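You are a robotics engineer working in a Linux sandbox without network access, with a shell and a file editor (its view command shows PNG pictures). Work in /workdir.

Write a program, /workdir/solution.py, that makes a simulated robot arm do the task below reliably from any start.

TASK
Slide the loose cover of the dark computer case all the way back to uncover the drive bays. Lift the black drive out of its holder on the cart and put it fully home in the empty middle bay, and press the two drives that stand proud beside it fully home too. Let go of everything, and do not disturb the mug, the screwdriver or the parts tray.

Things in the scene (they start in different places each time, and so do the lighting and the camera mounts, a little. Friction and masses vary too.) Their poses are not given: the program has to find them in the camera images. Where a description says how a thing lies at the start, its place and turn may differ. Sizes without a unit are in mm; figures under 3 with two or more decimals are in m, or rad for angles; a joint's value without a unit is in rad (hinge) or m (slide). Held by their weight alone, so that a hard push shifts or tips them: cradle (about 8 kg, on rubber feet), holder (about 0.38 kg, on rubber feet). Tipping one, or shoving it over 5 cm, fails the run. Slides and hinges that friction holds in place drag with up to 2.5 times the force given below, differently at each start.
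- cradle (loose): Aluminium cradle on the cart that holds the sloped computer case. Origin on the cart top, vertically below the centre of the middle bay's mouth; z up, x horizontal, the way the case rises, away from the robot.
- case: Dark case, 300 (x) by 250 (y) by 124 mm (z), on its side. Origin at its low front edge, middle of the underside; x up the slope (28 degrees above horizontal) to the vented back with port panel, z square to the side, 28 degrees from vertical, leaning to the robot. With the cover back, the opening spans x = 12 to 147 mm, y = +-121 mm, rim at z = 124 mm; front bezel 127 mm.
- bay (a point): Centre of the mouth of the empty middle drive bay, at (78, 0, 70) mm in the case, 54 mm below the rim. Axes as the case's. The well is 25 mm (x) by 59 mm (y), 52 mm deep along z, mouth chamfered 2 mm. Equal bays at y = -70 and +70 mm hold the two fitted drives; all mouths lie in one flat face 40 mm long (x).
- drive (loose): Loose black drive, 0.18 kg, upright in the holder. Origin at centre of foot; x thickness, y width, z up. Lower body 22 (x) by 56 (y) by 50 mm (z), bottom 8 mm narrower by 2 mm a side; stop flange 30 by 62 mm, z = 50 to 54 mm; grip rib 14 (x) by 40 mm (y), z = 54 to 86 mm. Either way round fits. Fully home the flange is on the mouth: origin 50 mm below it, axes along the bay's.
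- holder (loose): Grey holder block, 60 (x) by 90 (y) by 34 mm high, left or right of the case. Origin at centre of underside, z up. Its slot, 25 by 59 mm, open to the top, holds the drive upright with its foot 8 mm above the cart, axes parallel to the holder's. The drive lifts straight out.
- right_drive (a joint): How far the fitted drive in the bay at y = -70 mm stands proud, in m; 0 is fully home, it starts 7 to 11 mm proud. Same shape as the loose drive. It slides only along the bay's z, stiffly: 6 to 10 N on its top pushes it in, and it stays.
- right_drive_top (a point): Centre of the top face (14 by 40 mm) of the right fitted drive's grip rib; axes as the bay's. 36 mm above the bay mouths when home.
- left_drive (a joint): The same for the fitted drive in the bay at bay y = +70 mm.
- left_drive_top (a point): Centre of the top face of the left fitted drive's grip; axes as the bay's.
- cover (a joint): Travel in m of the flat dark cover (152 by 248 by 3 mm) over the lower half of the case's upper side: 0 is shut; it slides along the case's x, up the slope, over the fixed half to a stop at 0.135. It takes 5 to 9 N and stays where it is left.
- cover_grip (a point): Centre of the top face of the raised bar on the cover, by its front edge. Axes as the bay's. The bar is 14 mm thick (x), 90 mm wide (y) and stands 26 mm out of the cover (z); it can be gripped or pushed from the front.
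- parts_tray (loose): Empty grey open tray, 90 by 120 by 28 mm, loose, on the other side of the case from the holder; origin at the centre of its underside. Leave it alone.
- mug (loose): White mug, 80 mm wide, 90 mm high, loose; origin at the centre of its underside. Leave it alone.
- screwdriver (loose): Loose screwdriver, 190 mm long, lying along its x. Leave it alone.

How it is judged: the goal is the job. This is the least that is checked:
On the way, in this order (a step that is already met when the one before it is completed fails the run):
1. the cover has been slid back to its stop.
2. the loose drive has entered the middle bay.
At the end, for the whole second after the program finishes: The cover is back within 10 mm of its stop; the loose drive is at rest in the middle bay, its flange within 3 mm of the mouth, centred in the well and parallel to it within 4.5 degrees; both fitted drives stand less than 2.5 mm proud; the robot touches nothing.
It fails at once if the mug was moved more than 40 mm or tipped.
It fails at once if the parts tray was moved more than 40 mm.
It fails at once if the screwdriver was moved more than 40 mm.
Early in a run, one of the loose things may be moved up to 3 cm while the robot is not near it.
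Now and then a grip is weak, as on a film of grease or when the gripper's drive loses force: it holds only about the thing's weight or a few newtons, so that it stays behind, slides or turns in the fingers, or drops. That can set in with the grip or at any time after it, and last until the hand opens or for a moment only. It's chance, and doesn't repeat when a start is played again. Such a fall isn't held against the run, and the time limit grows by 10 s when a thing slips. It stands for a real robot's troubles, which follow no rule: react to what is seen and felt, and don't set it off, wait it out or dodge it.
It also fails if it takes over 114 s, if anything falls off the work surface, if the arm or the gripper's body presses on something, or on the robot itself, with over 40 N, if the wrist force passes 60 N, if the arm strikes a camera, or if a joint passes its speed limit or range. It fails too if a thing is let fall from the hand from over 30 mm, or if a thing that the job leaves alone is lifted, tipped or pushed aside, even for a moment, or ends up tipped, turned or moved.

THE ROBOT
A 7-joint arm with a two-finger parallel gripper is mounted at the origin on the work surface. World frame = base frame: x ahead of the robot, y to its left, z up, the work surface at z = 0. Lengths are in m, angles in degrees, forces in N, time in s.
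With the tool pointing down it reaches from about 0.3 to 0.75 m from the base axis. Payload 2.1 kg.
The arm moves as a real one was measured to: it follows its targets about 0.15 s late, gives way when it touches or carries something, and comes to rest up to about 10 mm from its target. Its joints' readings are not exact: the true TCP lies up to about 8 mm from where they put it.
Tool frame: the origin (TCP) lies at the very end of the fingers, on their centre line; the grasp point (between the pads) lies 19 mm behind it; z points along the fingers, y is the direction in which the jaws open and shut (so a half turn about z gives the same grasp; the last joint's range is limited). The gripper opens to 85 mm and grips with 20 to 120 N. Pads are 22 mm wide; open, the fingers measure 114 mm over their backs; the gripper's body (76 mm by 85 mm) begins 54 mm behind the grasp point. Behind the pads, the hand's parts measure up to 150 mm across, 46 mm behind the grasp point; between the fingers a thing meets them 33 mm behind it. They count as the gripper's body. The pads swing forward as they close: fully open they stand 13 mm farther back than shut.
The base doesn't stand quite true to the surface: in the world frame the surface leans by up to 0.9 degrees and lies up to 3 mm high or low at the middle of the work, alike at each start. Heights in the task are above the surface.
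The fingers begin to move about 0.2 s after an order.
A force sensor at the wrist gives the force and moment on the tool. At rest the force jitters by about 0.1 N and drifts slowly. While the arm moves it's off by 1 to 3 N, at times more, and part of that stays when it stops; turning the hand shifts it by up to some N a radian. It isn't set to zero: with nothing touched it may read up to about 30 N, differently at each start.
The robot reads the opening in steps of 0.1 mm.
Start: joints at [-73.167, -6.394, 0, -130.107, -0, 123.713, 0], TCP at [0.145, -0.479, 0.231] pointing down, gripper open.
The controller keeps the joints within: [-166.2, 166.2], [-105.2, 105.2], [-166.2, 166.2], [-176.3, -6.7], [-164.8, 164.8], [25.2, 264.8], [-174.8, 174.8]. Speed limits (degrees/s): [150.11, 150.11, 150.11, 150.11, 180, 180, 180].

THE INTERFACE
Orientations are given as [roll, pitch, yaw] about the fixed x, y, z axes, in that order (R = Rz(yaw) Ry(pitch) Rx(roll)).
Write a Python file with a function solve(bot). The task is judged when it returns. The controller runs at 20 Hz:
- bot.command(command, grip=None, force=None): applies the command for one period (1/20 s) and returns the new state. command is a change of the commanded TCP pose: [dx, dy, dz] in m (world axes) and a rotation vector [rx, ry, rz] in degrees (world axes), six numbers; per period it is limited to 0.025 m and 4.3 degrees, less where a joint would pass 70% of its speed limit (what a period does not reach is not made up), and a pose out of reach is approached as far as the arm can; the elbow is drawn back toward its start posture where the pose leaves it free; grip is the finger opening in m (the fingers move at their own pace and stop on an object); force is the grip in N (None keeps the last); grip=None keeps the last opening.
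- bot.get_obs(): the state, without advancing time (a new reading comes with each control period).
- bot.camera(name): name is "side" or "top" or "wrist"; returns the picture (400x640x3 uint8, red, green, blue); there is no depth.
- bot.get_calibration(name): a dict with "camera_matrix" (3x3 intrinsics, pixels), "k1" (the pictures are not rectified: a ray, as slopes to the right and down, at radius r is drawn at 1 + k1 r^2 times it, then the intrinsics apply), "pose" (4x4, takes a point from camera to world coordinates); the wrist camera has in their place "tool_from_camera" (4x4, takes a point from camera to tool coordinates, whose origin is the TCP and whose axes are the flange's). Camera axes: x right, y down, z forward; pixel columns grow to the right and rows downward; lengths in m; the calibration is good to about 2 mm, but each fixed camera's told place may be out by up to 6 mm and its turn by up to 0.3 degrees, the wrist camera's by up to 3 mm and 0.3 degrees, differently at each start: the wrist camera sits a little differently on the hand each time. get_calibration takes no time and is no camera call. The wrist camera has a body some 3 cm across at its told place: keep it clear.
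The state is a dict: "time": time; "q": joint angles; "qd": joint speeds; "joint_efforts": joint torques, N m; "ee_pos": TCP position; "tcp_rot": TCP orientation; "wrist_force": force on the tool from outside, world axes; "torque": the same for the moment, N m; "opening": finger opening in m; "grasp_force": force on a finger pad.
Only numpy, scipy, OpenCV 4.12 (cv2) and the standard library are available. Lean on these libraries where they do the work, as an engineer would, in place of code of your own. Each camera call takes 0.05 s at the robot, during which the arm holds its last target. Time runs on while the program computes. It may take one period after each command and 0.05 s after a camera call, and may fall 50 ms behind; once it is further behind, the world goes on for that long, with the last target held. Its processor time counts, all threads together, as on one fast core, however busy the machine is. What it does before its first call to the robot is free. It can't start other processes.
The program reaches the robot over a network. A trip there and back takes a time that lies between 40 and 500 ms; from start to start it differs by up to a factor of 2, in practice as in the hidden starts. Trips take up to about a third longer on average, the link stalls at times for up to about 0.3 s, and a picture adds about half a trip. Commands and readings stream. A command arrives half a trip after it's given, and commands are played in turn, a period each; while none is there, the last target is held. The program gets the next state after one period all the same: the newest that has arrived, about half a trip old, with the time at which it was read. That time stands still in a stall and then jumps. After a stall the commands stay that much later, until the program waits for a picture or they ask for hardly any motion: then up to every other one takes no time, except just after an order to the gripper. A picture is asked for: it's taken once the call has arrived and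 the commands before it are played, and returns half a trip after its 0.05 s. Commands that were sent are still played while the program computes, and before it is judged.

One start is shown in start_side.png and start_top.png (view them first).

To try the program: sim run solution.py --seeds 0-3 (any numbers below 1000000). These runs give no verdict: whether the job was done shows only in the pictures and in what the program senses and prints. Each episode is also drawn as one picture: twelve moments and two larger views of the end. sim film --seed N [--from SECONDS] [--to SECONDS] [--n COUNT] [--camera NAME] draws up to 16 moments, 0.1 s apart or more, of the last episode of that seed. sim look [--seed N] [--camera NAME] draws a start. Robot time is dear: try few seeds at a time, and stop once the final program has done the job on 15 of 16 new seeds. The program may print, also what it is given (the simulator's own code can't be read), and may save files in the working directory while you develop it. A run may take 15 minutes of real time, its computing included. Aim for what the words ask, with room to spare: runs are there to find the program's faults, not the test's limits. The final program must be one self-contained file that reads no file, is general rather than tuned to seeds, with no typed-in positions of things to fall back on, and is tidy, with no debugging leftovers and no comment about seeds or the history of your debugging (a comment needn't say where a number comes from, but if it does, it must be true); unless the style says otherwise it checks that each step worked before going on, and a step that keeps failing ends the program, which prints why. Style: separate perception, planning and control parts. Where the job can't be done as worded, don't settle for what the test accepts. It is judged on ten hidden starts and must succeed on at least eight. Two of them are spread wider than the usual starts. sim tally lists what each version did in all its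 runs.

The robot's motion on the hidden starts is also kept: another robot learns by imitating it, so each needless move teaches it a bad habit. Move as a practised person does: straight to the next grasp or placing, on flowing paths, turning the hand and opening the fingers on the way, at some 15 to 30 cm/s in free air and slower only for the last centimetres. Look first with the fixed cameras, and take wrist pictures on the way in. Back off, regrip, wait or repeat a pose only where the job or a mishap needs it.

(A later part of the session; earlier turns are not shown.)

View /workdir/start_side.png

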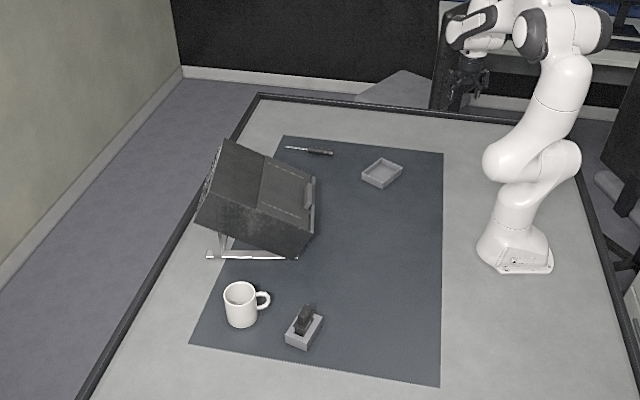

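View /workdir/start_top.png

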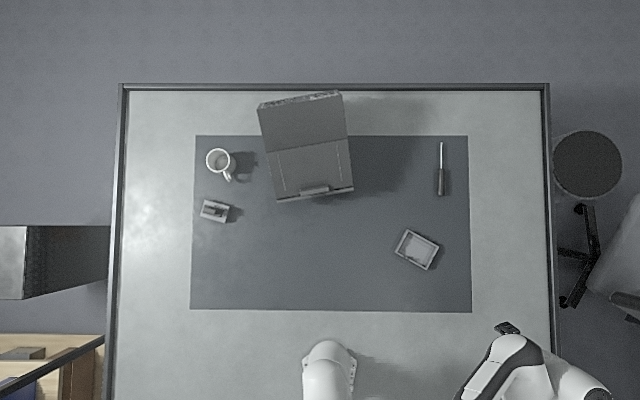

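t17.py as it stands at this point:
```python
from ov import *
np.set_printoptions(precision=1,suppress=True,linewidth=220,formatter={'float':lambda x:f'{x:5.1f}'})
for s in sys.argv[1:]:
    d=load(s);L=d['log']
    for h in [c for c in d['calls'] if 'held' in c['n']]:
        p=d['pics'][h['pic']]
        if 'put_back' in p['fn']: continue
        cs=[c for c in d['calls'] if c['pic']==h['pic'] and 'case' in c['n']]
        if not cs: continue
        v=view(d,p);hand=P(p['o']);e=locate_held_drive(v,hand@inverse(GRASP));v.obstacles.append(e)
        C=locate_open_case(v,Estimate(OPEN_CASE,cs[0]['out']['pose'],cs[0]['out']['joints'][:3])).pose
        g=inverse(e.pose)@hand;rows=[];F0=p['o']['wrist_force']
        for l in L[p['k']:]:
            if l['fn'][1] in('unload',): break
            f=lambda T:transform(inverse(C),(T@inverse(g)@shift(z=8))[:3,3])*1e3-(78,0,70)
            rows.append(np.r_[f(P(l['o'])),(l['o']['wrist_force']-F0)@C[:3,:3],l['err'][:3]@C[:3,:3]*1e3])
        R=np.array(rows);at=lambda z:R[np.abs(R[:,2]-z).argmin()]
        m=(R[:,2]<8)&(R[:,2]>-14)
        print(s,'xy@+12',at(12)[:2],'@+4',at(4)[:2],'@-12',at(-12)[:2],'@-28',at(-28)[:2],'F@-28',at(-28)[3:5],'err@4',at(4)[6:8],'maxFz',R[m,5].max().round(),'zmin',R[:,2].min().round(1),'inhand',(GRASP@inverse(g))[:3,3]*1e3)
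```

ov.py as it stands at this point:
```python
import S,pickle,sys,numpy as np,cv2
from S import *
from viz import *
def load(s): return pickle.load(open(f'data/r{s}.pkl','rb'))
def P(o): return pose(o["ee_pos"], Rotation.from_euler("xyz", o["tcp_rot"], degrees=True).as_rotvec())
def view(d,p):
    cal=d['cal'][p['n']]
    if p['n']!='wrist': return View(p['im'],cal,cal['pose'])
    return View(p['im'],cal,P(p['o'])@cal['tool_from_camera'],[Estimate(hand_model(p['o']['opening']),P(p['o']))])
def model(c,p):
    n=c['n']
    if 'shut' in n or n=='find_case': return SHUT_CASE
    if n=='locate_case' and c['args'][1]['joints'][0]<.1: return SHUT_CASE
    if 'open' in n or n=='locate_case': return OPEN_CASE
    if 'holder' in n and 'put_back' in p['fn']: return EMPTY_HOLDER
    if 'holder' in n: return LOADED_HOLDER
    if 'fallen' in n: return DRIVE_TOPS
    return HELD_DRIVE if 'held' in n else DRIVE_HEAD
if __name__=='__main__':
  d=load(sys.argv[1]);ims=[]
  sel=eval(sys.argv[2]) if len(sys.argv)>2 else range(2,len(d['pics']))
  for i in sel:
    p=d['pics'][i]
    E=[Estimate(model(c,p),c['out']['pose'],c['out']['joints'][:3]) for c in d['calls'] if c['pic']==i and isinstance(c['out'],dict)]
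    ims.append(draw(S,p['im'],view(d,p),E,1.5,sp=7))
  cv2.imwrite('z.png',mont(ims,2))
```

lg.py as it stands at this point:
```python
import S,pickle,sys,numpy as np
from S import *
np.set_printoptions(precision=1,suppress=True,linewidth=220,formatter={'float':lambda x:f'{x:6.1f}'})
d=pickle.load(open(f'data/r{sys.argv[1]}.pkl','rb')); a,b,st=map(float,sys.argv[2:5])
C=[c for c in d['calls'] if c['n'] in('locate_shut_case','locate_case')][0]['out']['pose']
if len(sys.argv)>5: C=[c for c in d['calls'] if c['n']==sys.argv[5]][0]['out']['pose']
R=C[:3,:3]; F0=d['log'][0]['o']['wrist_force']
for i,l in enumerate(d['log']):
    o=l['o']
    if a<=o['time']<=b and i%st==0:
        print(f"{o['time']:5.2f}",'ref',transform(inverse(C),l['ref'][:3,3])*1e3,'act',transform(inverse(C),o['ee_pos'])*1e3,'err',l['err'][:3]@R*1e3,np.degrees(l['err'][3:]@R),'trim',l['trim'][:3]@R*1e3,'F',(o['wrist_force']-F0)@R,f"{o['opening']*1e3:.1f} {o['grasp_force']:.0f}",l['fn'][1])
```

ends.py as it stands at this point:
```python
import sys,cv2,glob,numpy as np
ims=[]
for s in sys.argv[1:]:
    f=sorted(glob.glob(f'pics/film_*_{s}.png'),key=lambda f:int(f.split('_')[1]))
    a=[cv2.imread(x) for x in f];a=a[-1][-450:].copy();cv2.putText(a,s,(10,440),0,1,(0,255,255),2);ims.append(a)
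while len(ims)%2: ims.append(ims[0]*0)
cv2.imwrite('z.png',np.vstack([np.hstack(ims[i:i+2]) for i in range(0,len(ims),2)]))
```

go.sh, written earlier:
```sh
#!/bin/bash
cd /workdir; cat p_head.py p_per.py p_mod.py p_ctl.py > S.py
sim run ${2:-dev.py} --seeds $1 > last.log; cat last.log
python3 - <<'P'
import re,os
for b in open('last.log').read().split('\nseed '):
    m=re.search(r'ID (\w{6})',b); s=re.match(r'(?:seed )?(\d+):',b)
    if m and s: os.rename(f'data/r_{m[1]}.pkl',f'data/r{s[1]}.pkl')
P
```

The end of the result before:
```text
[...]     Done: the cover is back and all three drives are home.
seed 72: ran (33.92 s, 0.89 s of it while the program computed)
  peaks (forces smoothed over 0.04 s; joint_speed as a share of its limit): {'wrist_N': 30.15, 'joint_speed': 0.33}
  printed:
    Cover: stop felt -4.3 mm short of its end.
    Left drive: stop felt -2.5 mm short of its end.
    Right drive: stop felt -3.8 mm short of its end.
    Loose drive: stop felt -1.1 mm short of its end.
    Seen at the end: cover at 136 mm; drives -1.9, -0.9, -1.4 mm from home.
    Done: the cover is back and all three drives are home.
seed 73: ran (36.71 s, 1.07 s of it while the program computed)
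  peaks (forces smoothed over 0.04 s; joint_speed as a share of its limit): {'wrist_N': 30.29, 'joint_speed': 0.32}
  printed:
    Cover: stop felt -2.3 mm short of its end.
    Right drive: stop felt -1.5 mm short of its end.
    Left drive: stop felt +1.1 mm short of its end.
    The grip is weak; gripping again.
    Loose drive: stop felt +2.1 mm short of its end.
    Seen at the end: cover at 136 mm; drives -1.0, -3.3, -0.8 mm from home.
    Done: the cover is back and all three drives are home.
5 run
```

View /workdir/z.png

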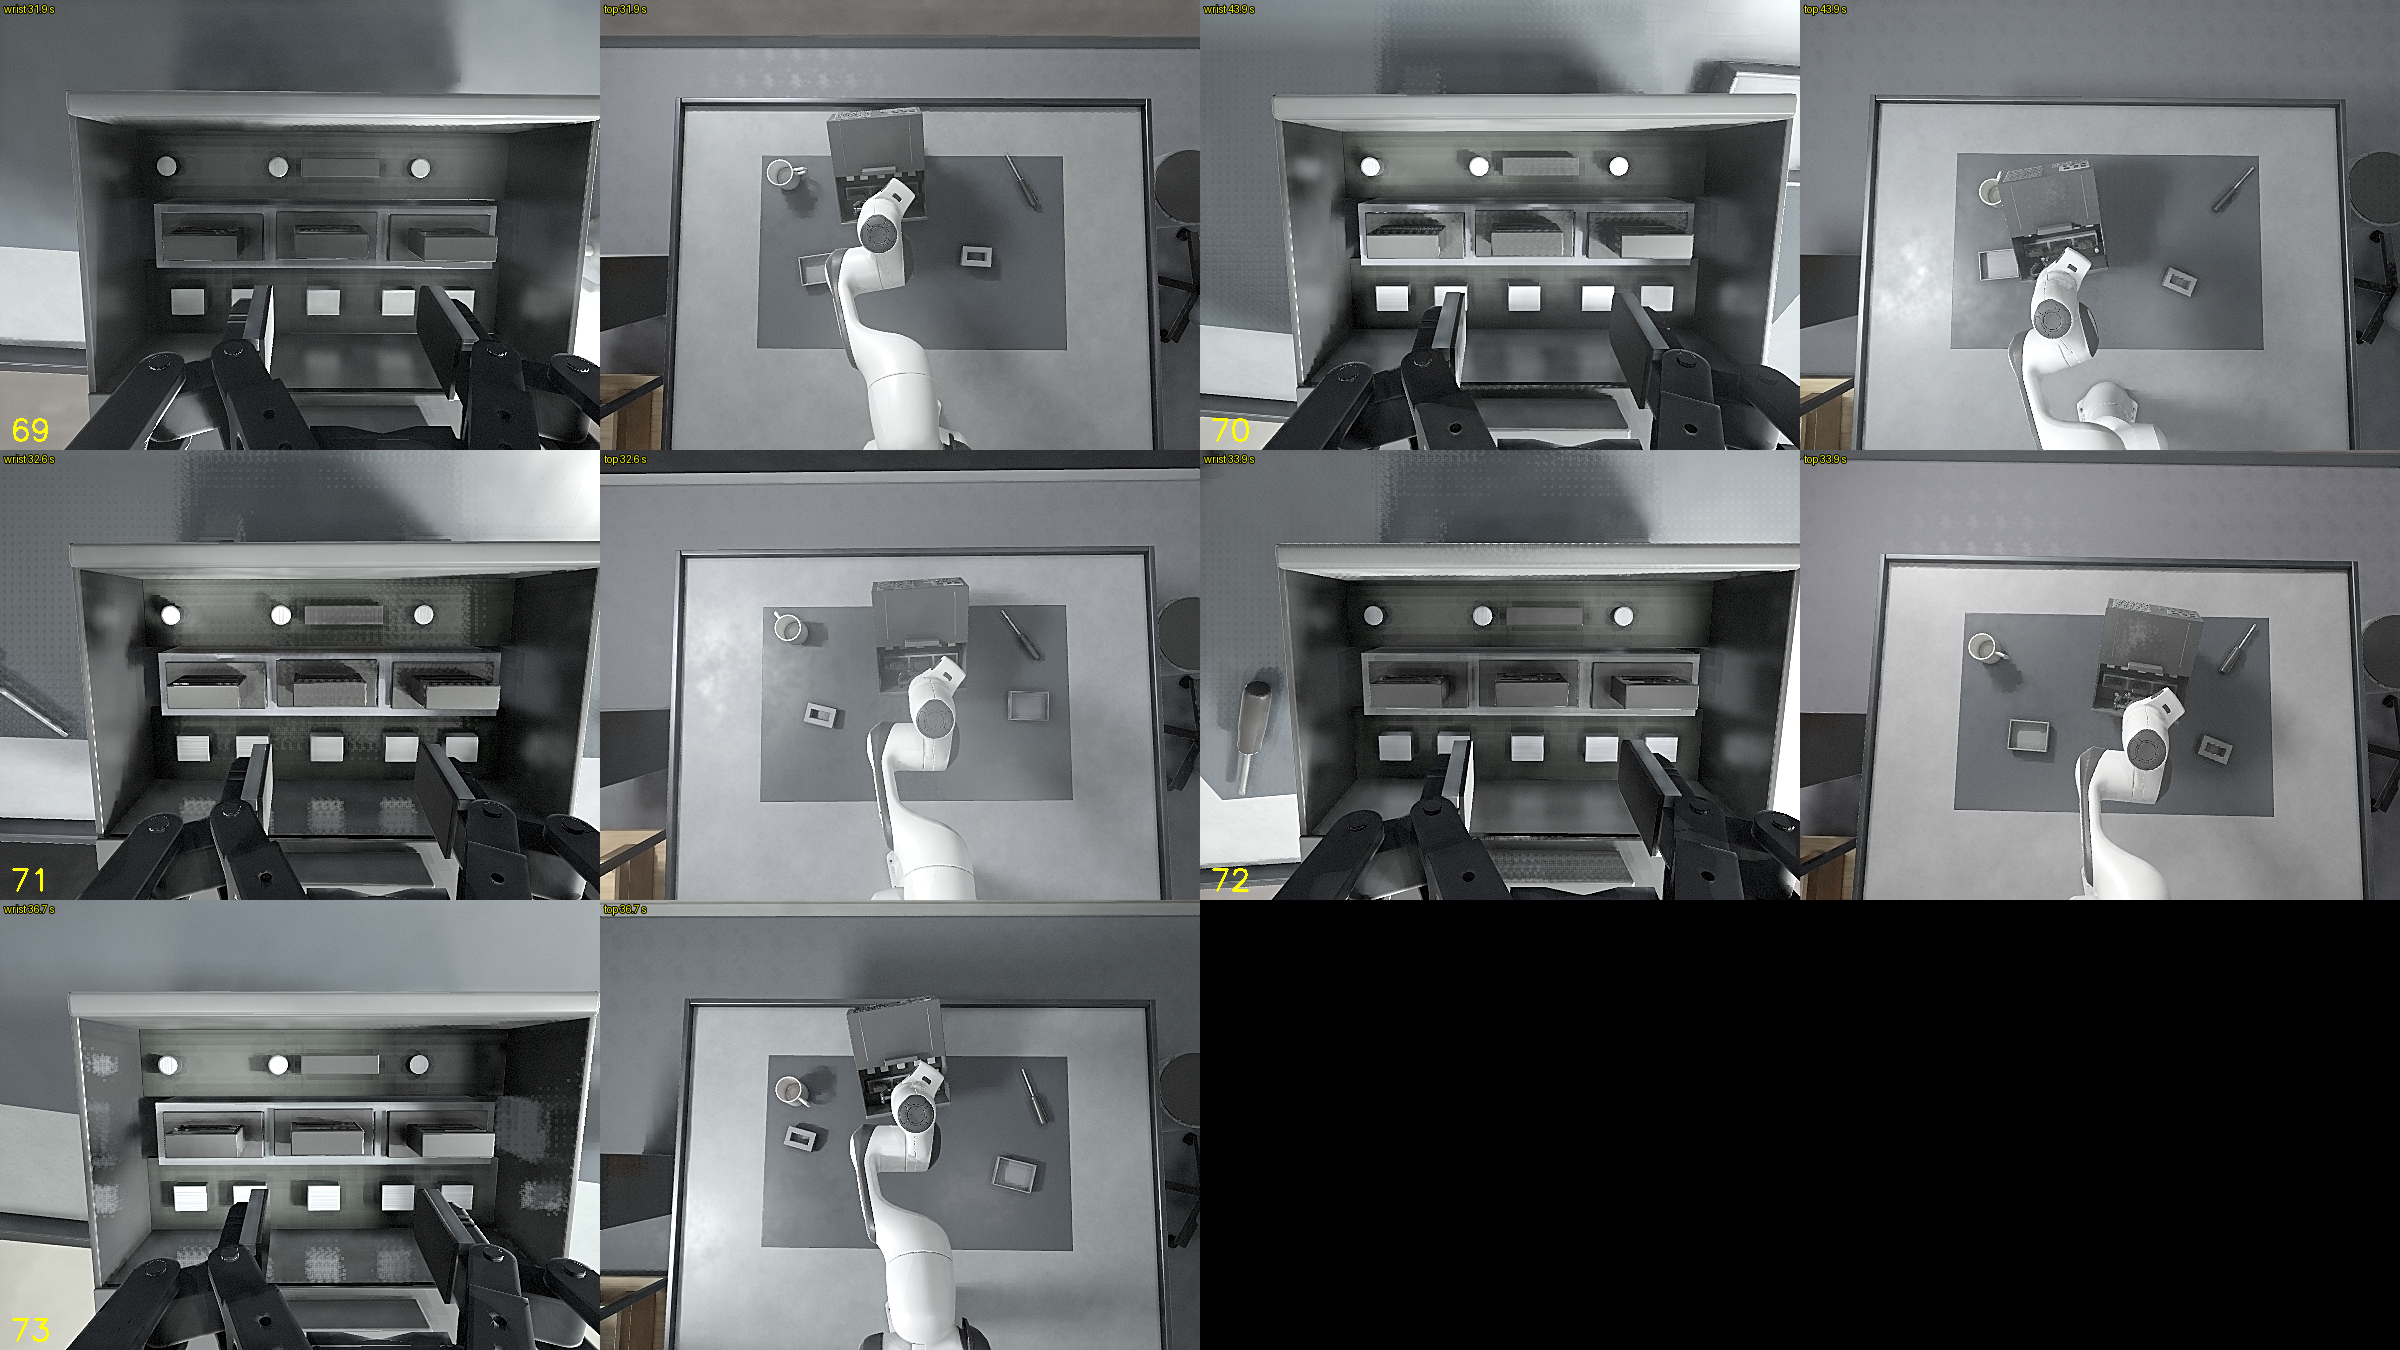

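```bash
cd /workdir; sim film --seed 70 --from 24 --to 39 --n 16 --camera wrist | awk '{print $2}' | xargs -I{} cp {} z2.png; ./go.sh 70; python3 t17.py 70; python3 ov.py 70 "range(5,len(d['pics'])-2)"; python3 - <<'E'
import sys; sys.path.insert(0,'/workdir')
from ov import *
d=load(70);q=np.array([l['o']['q'] for l in d['log']]);print(q.min(0).round(),q.max(0).round(),d['calls'][3]['out']['pose'][:3,3])
E
python3 lg.py 70 24.5 30 2 locate_open_case | cut -c1-200
```

View /workdir/z.png

```text
seed 70: ran (34.65 s, 1.12 s of it while the program computed)
  peaks (forces smoothed over 0.04 s; joint_speed as a share of its limit): {'wrist_N': 30.03, 'joint_speed': 0.25}
  printed:
    Cover: stop felt -0.3 mm short of its end.
    Left drive: stop felt -1.9 mm short of its end.
    Right drive: stop felt -2.7 mm short of its end.
    Loose drive: stop felt -0.5 mm short of its end.
    Seen at the end: cover at 137 mm; drives -1.7, -3.4, -1.0 mm from home.
    Done: the cover is back and all three drives are home.
    sup case:0.63/0.34 holder:0.75/0.18 shut_case:0.81/0.27 open_case:0.74/0.22 holder:0.75/0.21 held_drive:0.64/0.24 open_case:0.79/0.39 open_case:0.80/0.28 bay_drive:0.79/0.02
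    moved [array([-9.3, 17.3,  6.8]), array([-3.4,  3.9,  1.1]), array([ 2.2, -7.8,  9.7]), array([ 0.2, -2. ,  0.5]), array([ 0.6,  0.2, -0.4])]
    ID 510800
seed 70 drawn, picture: /workdir/pics/film_122_70.png
1 run
70 xy@+12 [  1.0  -1.3] @+4 [  0.4  -1.4] @-12 [  0.9  -0.4] @-28 [  0.8   0.4] F@-28 [  0.2   0.0] err@4 [  0.4   1.2] maxFz 1.0 zmin -42.6 inhand [ -0.2  -0.2   2.0]
[ -73.  -34.  -18. -162.  -16.  120.  -22.] [  18.    7.   24. -129.   14.  165.   30.] [0.46125192 0.13394845 0.02978534]
24.59 ref [  75.0    0.0  176.3] act [  70.0   -1.6  171.8] err [   6.1    1.9    4.8] [   0.0   -0.8    0.0] trim [   1.8   -0.4    1.2] F [  -1.0   -0.4   -1.7] 38.8 70 settle
25.51 ref [  75.1   -0.0  176.0] act [  72.1   -1.1  173.7] err [   3.0    1.1    2.5] [   0.0   -0.5    0.0] trim [   1.9   -0.3    1.3] F [  -1.5   -0.0   -1.7] 38.8 70 follow
25.62 ref [  75.2   -0.1  174.3] act [  72.1   -1.1  173.7] err [   3.0    1.1    2.5] [   0.0   -0.5    0.0] trim [   2.1   -0.2    1.5] F [  -1.5    0.0   -1.7] 38.8 70 follow
25.73 ref [  75.5   -0.2  170.4] act [  72.1   -1.1  173.7] err [   3.0    1.1    2.2] [   0.0   -0.5    0.0] trim [   2.3   -0.1    1.7] F [  -1.6   -0.0   -1.7] 38.8 70 follow
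25.84 ref [  76.0   -0.3  164.4] act [  72.2   -1.2  173.8] err [   3.1    1.1    0.6] [  -0.0   -0.4    0.1] trim [   2.6   -0.0    1.8] F [  -1.7   -0.1   -1.7] 38.8 70 follow
25.94 ref [  76.5   -0.5  157.8] act [  72.3   -1.8  173.9] err [   3.0    1.4    0.2] [   0.1   -0.4    0.0] trim [   2.8    0.1    1.8] F [  -1.6   -0.2   -1.5] 38.8 70 follow
26.03 ref [  77.0   -0.7  151.0] act [  72.5   -3.0  173.2] err [   3.0    2.2    0.1] [   0.2   -0.4   -0.0] trim [   3.1    0.2    1.8] F [  -1.5   -0.3   -1.6] 38.8 70 follow
26.12 ref [  77.5   -0.9  144.6] act [  73.4   -3.7  171.3] err [   2.5    3.3   -0.0] [   0.5   -0.4   -0.1] trim [   3.3    0.4    1.8] F [  -1.2   -0.3   -1.0] 38.8 70 hold
26.24 ref [  77.9   -1.0  139.5] act [  74.4   -3.8  165.1] err [   1.5    3.6   -0.1] [   0.7   -0.4   -0.1] trim [   3.4    0.7    1.8] F [  -1.2    0.2   -1.5] 38.8 70 hold
26.32 ref [  78.1   -1.1  136.8] act [  74.7   -3.6  159.7] err [   1.6    3.3    0.1] [   0.7   -0.5   -0.1] trim [   3.5    0.9    1.8] F [  -1.9    0.1   -1.6] 38.8 70 hold
26.44 ref [  78.2   -1.1  136.0] act [  75.3   -3.4  151.8] err [   1.8    2.9    0.1] [   0.6   -0.5   -0.1] trim [   3.6    1.2    1.8] F [  -1.2   -0.2   -1.3] 38.8 70 hold
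26.53 ref [  78.2   -1.1  135.9] act [  75.9   -3.4  145.8] err [   1.6    2.7    0.1] [   0.5   -0.5   -0.0] trim [   3.7    1.3    1.8] F [  -1.4   -0.2   -1.2] 38.8 70 hold
26.57 ref [  78.2   -1.1  135.9] act [  76.0   -3.4  143.7] err [   1.6    2.4    0.1] [   0.3   -0.5    0.0] trim [   3.9    1.5    1.8] F [  -1.5   -0.4   -1.3] 38.8 70 hold
26.57 ref [  78.2   -1.1  135.9] act [  76.0   -3.4  143.7] err [   1.6    2.4    0.1] [   0.3   -0.5    0.0] trim [   3.9    1.5    1.8] F [  -1.5   -0.4   -1.3] 38.8 70 hold
26.83 ref [  78.2   -1.1  135.9] act [  76.3   -0.8  134.3] err [   1.6    2.4    0.1] [   0.3   -0.5    0.0] trim [   3.9    1.5    1.8] F [  -1.4   -0.1   -1.8] 38.8 70 hold
26.91 ref [  78.2   -1.1  135.7] act [  76.6   -0.6  134.2] err [   1.8   -0.5    1.8] [  -0.2   -0.5    0.1] trim [   4.0    1.5    2.0] F [  -1.5   -0.1   -1.6] 38.8 70 push
27.02 ref [  78.2   -1.1  134.3] act [  77.0   -0.5  134.3] err [   1.3   -0.6    1.6] [  -0.2   -0.5    0.1] trim [   4.1    1.4    2.1] F [  -1.3    0.0   -1.7] 38.8 70 push
27.14 ref [  78.2   -1.2  131.1] act [  77.2   -0.5  134.5] err [   1.1   -0.6    1.3] [  -0.2   -0.5    0.1] trim [   4.2    1.4    2.2] F [  -1.3   -0.1   -1.6] 38.8 70 push
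27.19 ref [  78.1   -1.2  126.3] act [  77.3   -0.4  134.5] err [   1.0   -0.7   -0.0] [  -0.2   -0.4    0.1] trim [   4.3    1.3    2.3] F [  -1.4   -0.0   -1.6] 38.8 70 push
27.33 ref [  78.0   -1.2  120.8] act [  77.5   -0.4  134.7] err [   0.8   -0.8   -0.0] [  -0.2   -0.4    0.1] trim [   4.4    1.3    2.3] F [  -1.5   -0.2   -1.7] 38.8 70 push
27.42 ref [  78.0   -1.2  115.3] act [  77.5   -0.4  134.8] err [   0.7   -0.8   -0.0] [  -0.2   -0.4    0.1] trim [   4.4    1.2    2.3] F [  -1.4   -0.2   -1.7] 38.8 70 push
27.53 ref [  77.9   -1.2  109.8] act [  77.7   -0.5  134.9] err [   0.5   -0.7   -0.0] [  -0.2   -0.4    0.1] trim [   4.5    1.2    2.3] F [  -1.4   -0.1   -1.5] 38.8 70 push
27.62 ref [  77.9   -1.2  104.3] act [  78.1   -0.8  134.7] err [   0.4   -0.6   -0.1] [  -0.2   -0.3    0.1] trim [   4.5    1.1    2.3] F [  -1.5   -0.0   -1.6] 38.8 70 push
27.73 ref [  77.8   -1.2   98.8] act [  78.4   -1.6  132.7] err [  -0.2    0.1   -0.0] [  -0.0   -0.2    0.0] trim [   4.5    1.1    2.2] F [  -1.2   -0.2   -1.7] 38.8 70 push
27.82 ref [  77.7   -1.2   93.3] act [  78.2   -2.1  129.7] err [  -0.1    0.8    0.0] [   0.1   -0.1    0.0] trim [   4.5    1.1    2.2] F [  -1.4   -0.1   -1.3] 38.8 70 push
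27.93 ref [  77.7   -1.2   88.1] act [  77.7   -2.4  123.9] err [   0.3    1.1   -0.1] [   0.1   -0.1    0.0] trim [   4.5    1.2    2.2] F [  -1.2    0.0   -0.9] 38.8 70 push
28.02 ref [  77.6   -1.2   83.5] act [  77.5   -2.3  118.5] err [   0.6    1.2   -0.2] [   0.1   -0.1   -0.0] trim [   4.5    1.3    2.2] F [  -1.1    0.1   -1.5] 38.8 70 push
28.13 ref [  77.6   -1.2   80.1] act [  77.9   -1.4  112.1] err [   0.1    0.6    0.1] [   0.1   -0.0   -0.0] trim [   4.6    1.4    2.2] F [  -1.5    0.1   -1.2] 38.8 71 push
28.23 ref [  77.5   -1.2   77.3] act [  77.8   -1.4  106.4] err [   0.1    0.2    0.2] [   0.1   -0.0   -0.0] trim [   4.6    1.4    2.3] F [  -1.5    1.0   -1.4] 38.8 71 push
28.33 ref [  77.5   -1.2   74.8] act [  77.7   -1.2  100.7] err [   0.1    0.1    0.0] [   0.1   -0.0   -0.0] trim [   4.6    1.4    2.2] F [  -1.6    0.5   -1.6] 38.8 71 push
28.43 ref [  77.5   -1.2   72.3] act [  77.6   -1.0   95.1] err [   0.2   -0.1    0.1] [   0.1   -0.0   -0.0] trim [   4.6    1.4    2.3] F [  -1.6    0.7   -1.1] 38.8 71 push
28.53 ref [  77.5   -1.3   69.8] act [  77.4   -0.8   89.8] err [   0.2   -0.4    0.1] [   0.1   -0.0   -0.0] trim [   4.6    1.4    2.3] F [  -1.3   -0.0   -1.2] 38.8 71 push
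28.61 ref [  77.4   -1.3   67.3] act [  77.2   -0.6   86.1] err [   0.4   -0.6    0.1] [   0.0   -0.0   -0.0] trim [   4.6    1.3    2.3] F [  -1.0    0.6   -1.3] 38.8 71 push
28.74 ref [  77.4   -1.3   64.8] act [  77.0   -0.4   80.7] err [   0.5   -0.7   -0.0] [   0.0   -0.1   -0.0] trim [   4.7    1.3    2.3] F [  -1.3    0.6   -1.7] 38.8 71 push
28.84 ref [  77.4   -1.3   62.3] act [  77.1   -0.3   77.7] err [   0.5   -0.9   -0.1] [  -0.0   -0.1    0.0] trim [   4.7    1.2    2.3] F [  -1.7    0.6   -1.1] 38.8 71 push
28.93 ref [  77.3   -1.3   59.8] act [  77.2   -0.2   75.6] err [   0.4   -1.0   -0.1] [  -0.0   -0.0    0.0] trim [   4.7    1.1    2.3] F [  -4.0    1.3   11.4] 38.8 71 push
29.04 ref [  77.3   -1.3   57.3] act [  77.3   -0.2   75.5] err [   0.2   -1.1    0.0] [   0.0   -0.0    0.1] trim [   4.8    1.1    2.3] F [  -3.8    0.7    8.1] 38.8 71 push
29.13 ref [  77.3   -1.3   54.9] act [  77.2   -0.2   75.5] err [   0.2   -1.0   -1.9] [   0.2    0.0    0.1] trim [   4.8    1.1    2.3] F [  -3.2    1.1    8.1] 38.8 71 push
29.23 ref [  77.3   -1.3   55.4] act [  77.1   -0.2   75.3] err [   0.3   -1.0   -4.3] [   0.3    0.1    0.1] trim [   4.8    1.1    2.3] F [  -3.7    1.5   11.0] 38.8 71 unload
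29.34 ref [  77.3   -1.3   58.2] act [  77.1   -0.2   75.2] err [   0.3   -1.1   -6.7] [   0.3    0.1    0.1] trim [   4.8    1.1    2.3] F [  -4.1    1.6   14.6] 38.8 72 hold
29.41 ref [  77.4   -1.3   63.7] act [  77.1   -0.2   75.1] err [   0.3   -1.1   -9.1] [   0.4    0.1    0.1] trim [   4.8    1.1    2.3] F [  -4.6    1.6   16.7] 38.8 72 hold
29.51 ref [  77.4   -1.3   69.2] act [  77.0   -0.2   75.0] err [   0.3   -1.1  -11.5] [   0.5    0.2    0.1] trim [   4.8    1.1    2.3] F [  -5.2    2.0   19.7] 38.8 72 hold
29.63 ref [  77.5   -1.2   72.0] act [  77.0   -0.1   74.9] err [   0.3   -1.1  -11.3] [   0.6    0.2    0.1] trim [   4.8    1.1    2.3] F [  -5.8    2.2   23.6] 38.8 72 hold
29.72 ref [  77.5   -1.2   72.5] act [  77.0   -0.1   74.8] err [   0.4   -1.1   -5.7] [   0.7    0.3    0.1] trim [   4.8    1.1    2.3] F [  -5.5    2.3   23.1] 38.8 72 hold
29.82 ref [  77.5   -1.2   72.5] act [  77.0   -0.1   74.9] err [   0.4   -1.1   -2.9] [   0.7    0.3    0.1] trim [   4.8    1.1    2.3] F [  -5.3    2.2   22.7] 38.8 72 hold
29.91 ref [  77.5   -1.2   72.5] act [  76.9   -0.2   74.9] err [   0.6   -1.1   -2.4] [   0.7    0.3    0.1] trim [   4.8    1.1    2.3] F [  -3.4    2.3   18.5] 38.8 72 hold
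```

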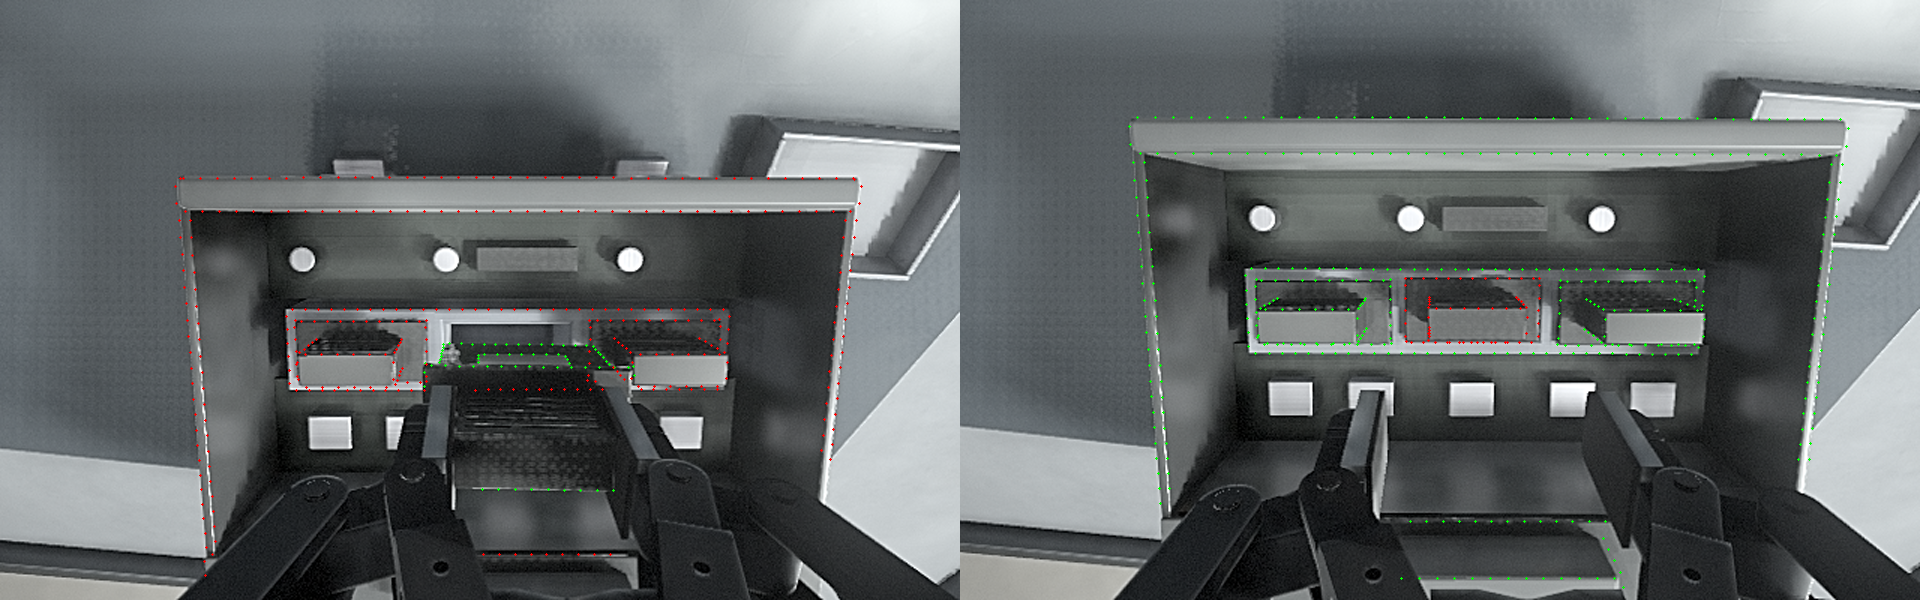

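View /workdir/z2.png

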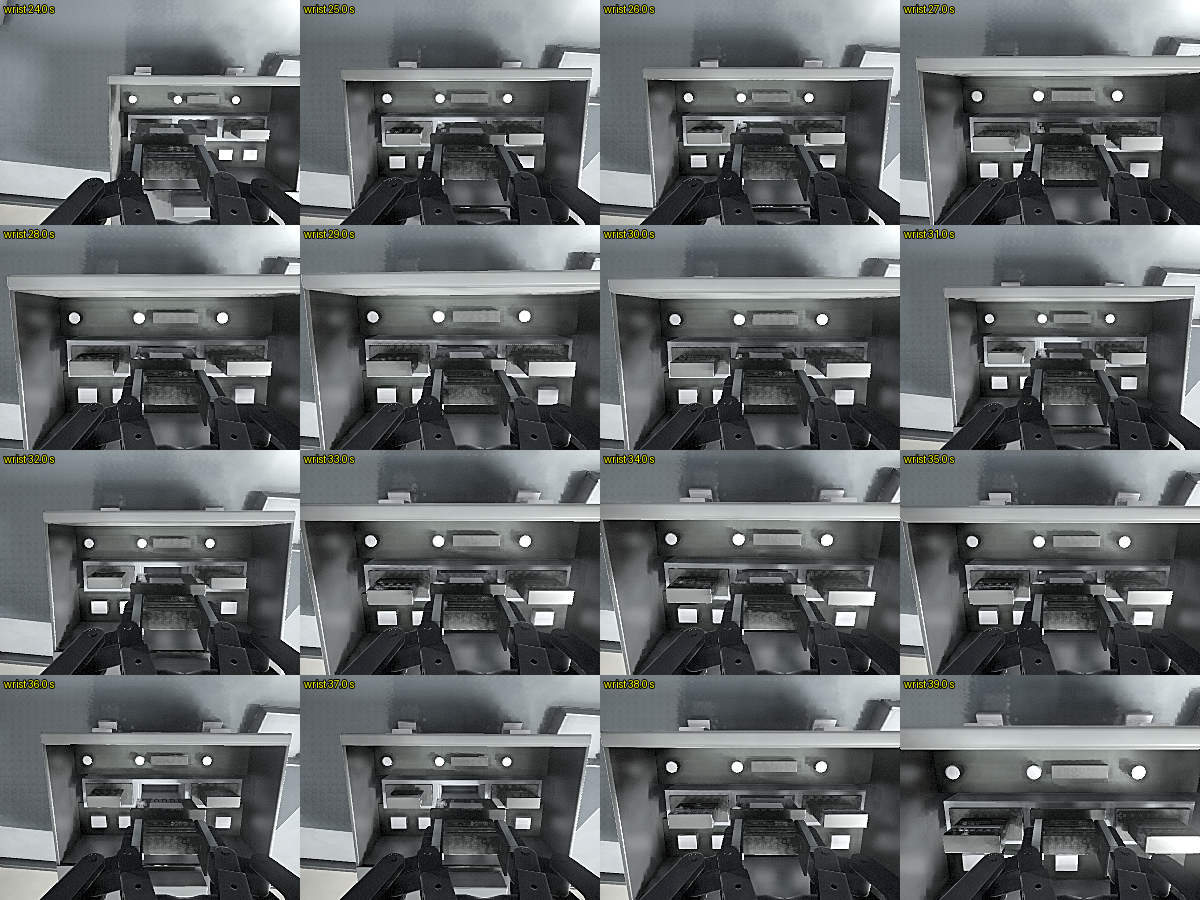

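```bash
cd /workdir && md5sum solution.py && sim run solution.py --seeds 74-78 | grep -v drawn; rm -f z.png; python3 ends.py 74 75 76 77 78
```

```text
f1eeb37f5c6e1228fb48bd6fa356372a  solution.py
seed 74: ran (31.91 s, 0.9 s of it while the program computed)
  peaks (forces smoothed over 0.04 s; joint_speed as a share of its limit): {'wrist_N': 27.49, 'joint_speed': 0.34}
  printed:
    Cover: stop felt -2.5 mm short of its end.
    Right drive: stop felt +0.7 mm short of its end.
    Left drive: stop felt +1.8 mm short of its end.
    Loose drive: stop felt -0.4 mm short of its end.
    Seen at the end: cover at 134 mm; drives -1.1, -2.0, -1.8 mm from home.
    Done: the cover is back and all three drives are home.
seed 75: ran (32.44 s, 0.97 s of it while the program computed)
  peaks (forces smoothed over 0.04 s; joint_speed as a share of its limit): {'wrist_N': 26.82, 'joint_speed': 0.32}
  printed:
    Cover: stop felt -0.2 mm short of its end.
    Left drive: stop felt -0.1 mm short of its end.
    Right drive: stop felt -0.2 mm short of its end.
    The grip is weak; gripping again.
    Loose drive: stop felt -1.1 mm short of its end.
    Seen at the end: cover at 136 mm; drives -0.6, -4.0, -1.0 mm from home.
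    Done: the cover is back and all three drives are home.
seed 76: ran (31.42 s, 1.07 s of it while the program computed)
  peaks (forces smoothed over 0.04 s; joint_speed as a share of its limit): {'wrist_N': 29.23, 'joint_speed': 0.33}
  printed:
    Cover: stop felt -0.3 mm short of its end.
    Right drive: stop felt -0.7 mm short of its end.
    Left drive: stop felt +2.8 mm short of its end.
    Loose drive: stop felt -1.3 mm short of its end.
    Seen at the end: cover at 138 mm; drives -1.0, -0.7, -0.9 mm from home.
    Done: the cover is back and all three drives are home.
seed 77: ran (32.82 s, 1.07 s of it while the program computed)
  peaks (forces smoothed over 0.04 s; joint_speed as a share of its limit): {'wrist_N': 25.88, 'joint_speed': 0.34}
  printed:
    Cover: stop felt -11.9 mm short of its end.
    Left drive: stop felt -0.4 mm short of its end.
    Right drive: stop felt -1.2 mm short of its end.
    Loose drive: stop felt -1.8 mm short of its end.
    Seen at the end: cover at 136 mm; drives -0.5, -0.7, -0.9 mm from home.
    Done: the cover is back and all three drives are home.
seed 78: ran (32.49 s, 1.1 s of it while the program computed)
  peaks (forces smoothed over 0.04 s; joint_speed as a share of its limit): {'wrist_N': 29.28, 'joint_speed': 0.26}
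  printed:
    Cover: stop felt -0.7 mm short of its end.
    Left drive: stop felt -0.8 mm short of its end.
    Right drive: stop felt -0.8 mm short of its end.
    Loose drive: stop felt -0.4 mm short of its end.
    Seen at the end: cover at 137 mm; drives -0.6, -2.3, -0.9 mm from home.
    Done: the cover is back and all three drives are home.
5 run
```

View /workdir/z.png

```bash
cd /workdir && sim tally | tail -60
```

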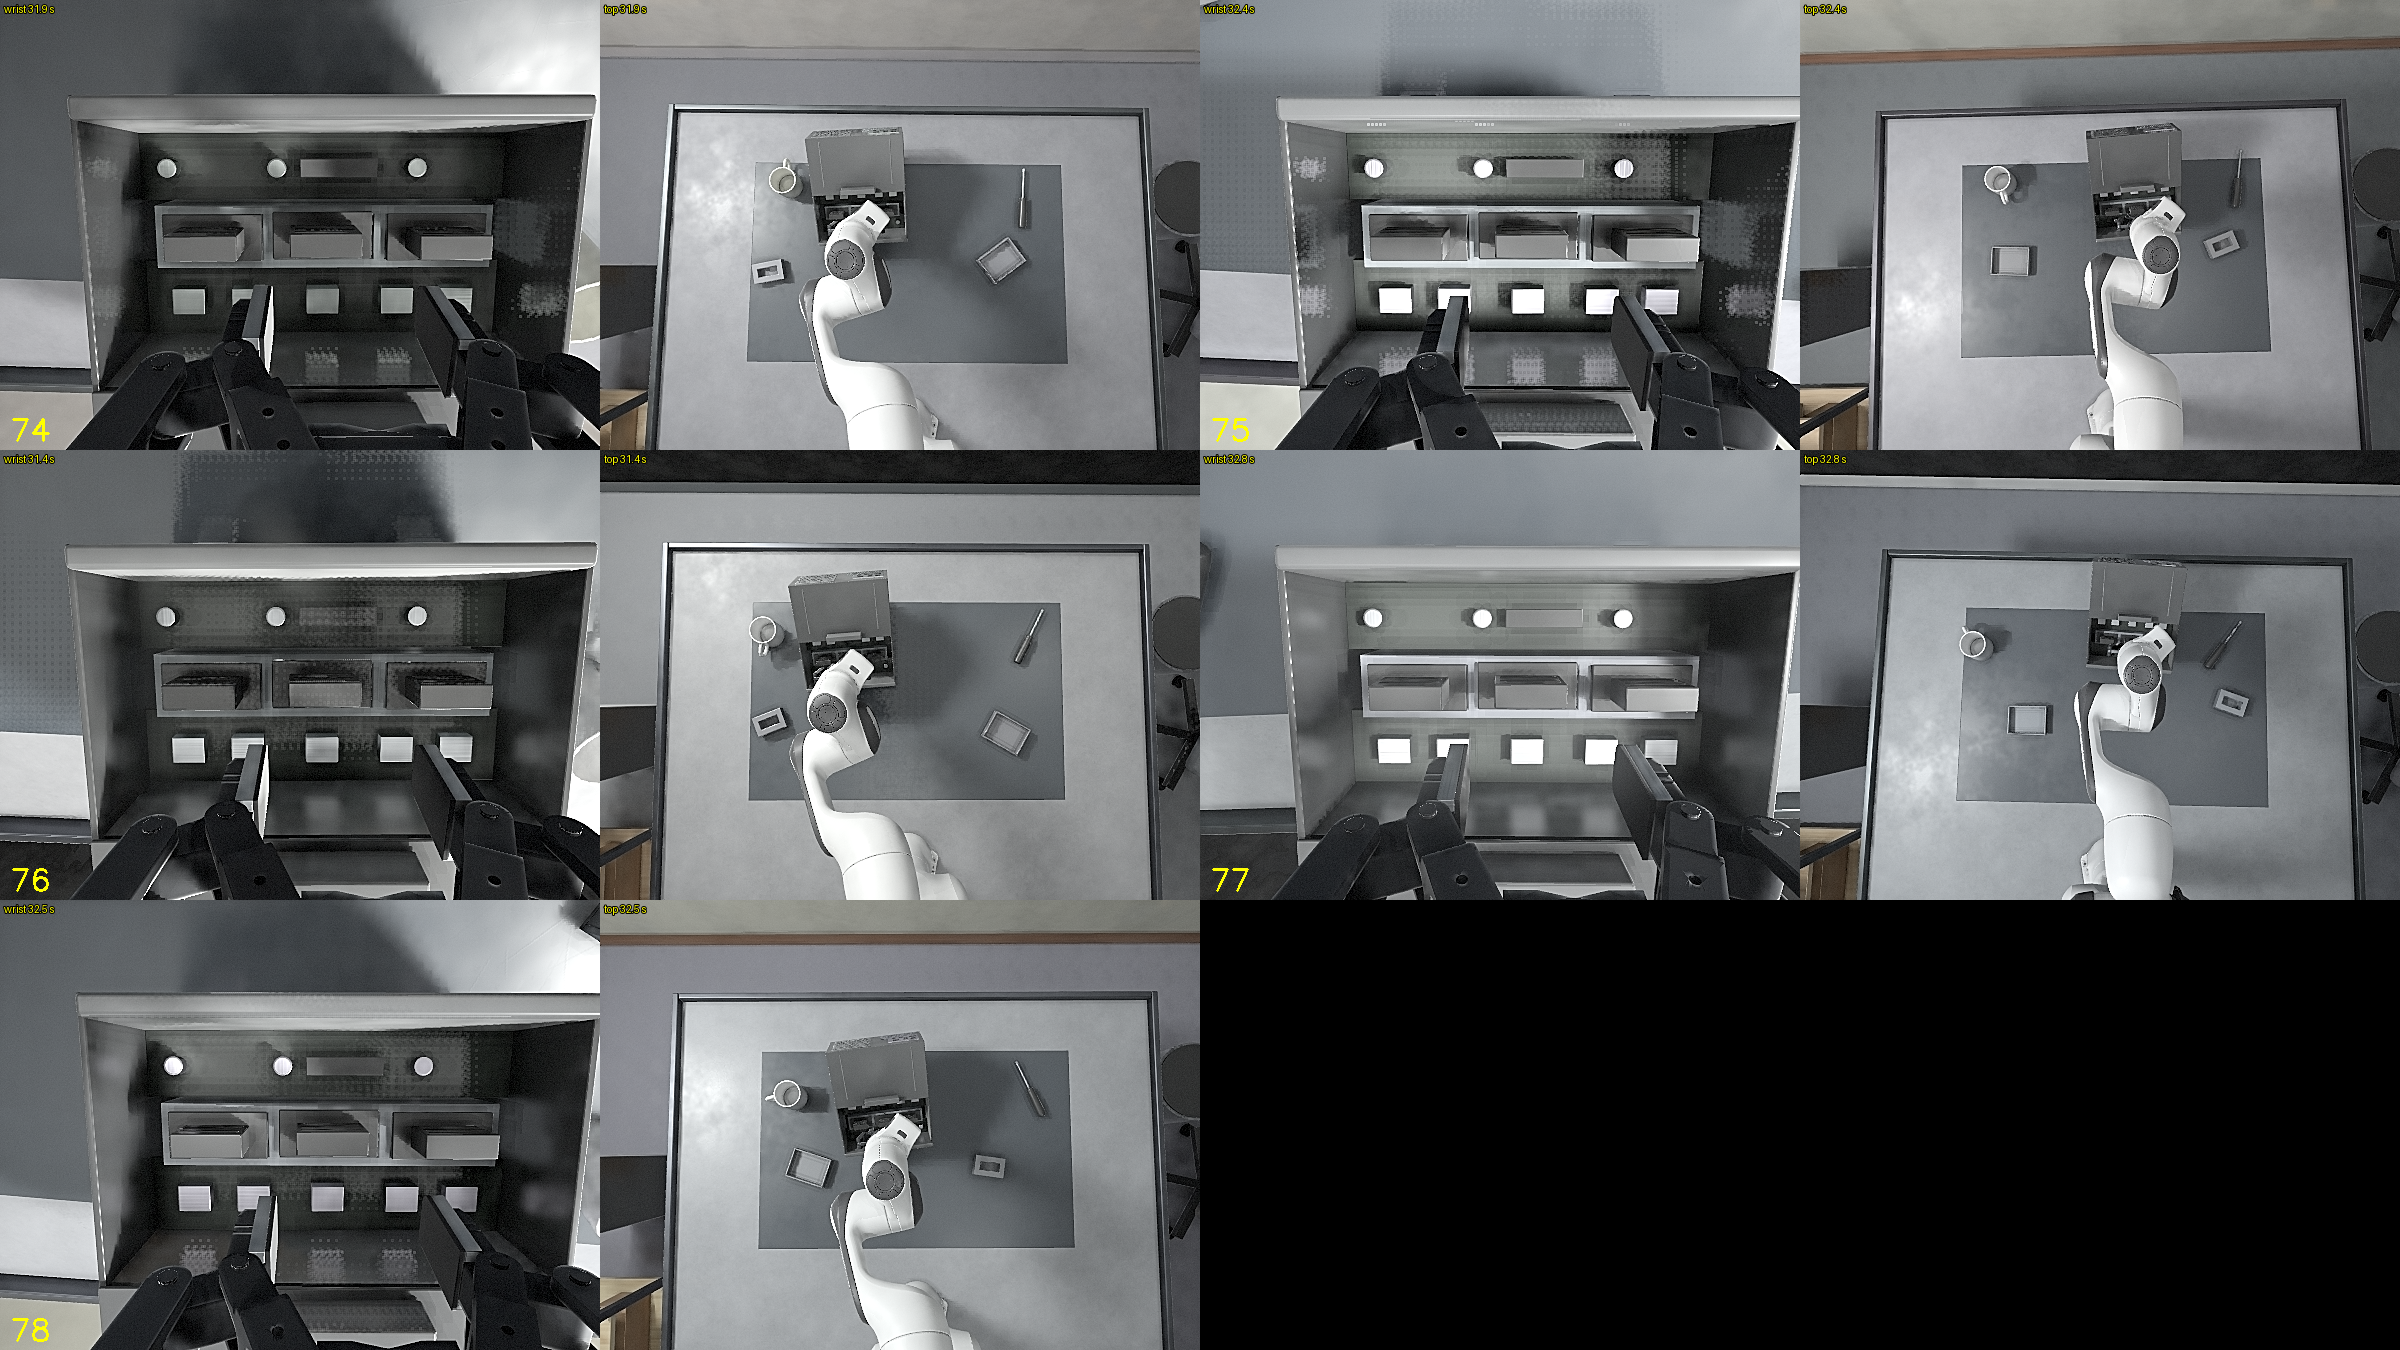

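```text
versions 1-9: 40 runs
version 10, askew.py: 2 runs, on seeds 8; peak wrist force 30 N, highest fall 0 mm, largest shift of a thing to be left alone 1 mm
version 11, solution.py: 4 runs, on seeds 20-23; peak wrist force 32 N, highest fall 0 mm, largest shift of a thing to be left alone 0 mm
version 12, high.py: 1 runs, on seeds 10; peak wrist force 2 N, highest fall 0 mm, largest shift of a thing to be left alone 0 mm
version 13, high.py: 1 runs, on seeds 10; peak wrist force 29 N, highest fall 0 mm, largest shift of a thing to be left alone 0 mm
version 14, solution.py: 6 runs, on seeds 24-29; peak wrist force 32 N, highest fall 0 mm, largest shift of a thing to be left alone 0 mm
version 15, dev.py: 4 runs, on seeds 28,40,70; peak wrist force 35 N, highest fall 0 mm, largest shift of a thing to be left alone 0 mm
version 16, solution.py: 6 runs, on seeds 40-45; peak wrist force 36 N, highest fall 0 mm, largest shift of a thing to be left alone 0 mm
version 17, solution.py: 6 runs, on seeds 46-51; peak wrist force 31 N, highest fall 0 mm, largest shift of a thing to be left alone 0 mm
version 18, grab2.py: 25 runs, on seeds 48,100-123; peak wrist force 0 N, highest fall 0 mm, largest shift of a thing to be left alone 0 mm
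version 19, solution.py: 11 runs, on seeds 52-62; peak wrist force 32 N, highest fall 0 mm, largest shift of a thing to be left alone 2 mm
version 20, solution.py as it stands: 20 runs, on seeds 40,48,63-78,102,120; peak wrist force 47 N, highest fall 0 mm, largest shift of a thing to be left alone 1 mm
version 21, low.py: 1 runs, on seeds 2; peak wrist force 29 N, highest fall 0 mm, largest shift of a thing to be left alone 0 mm
```

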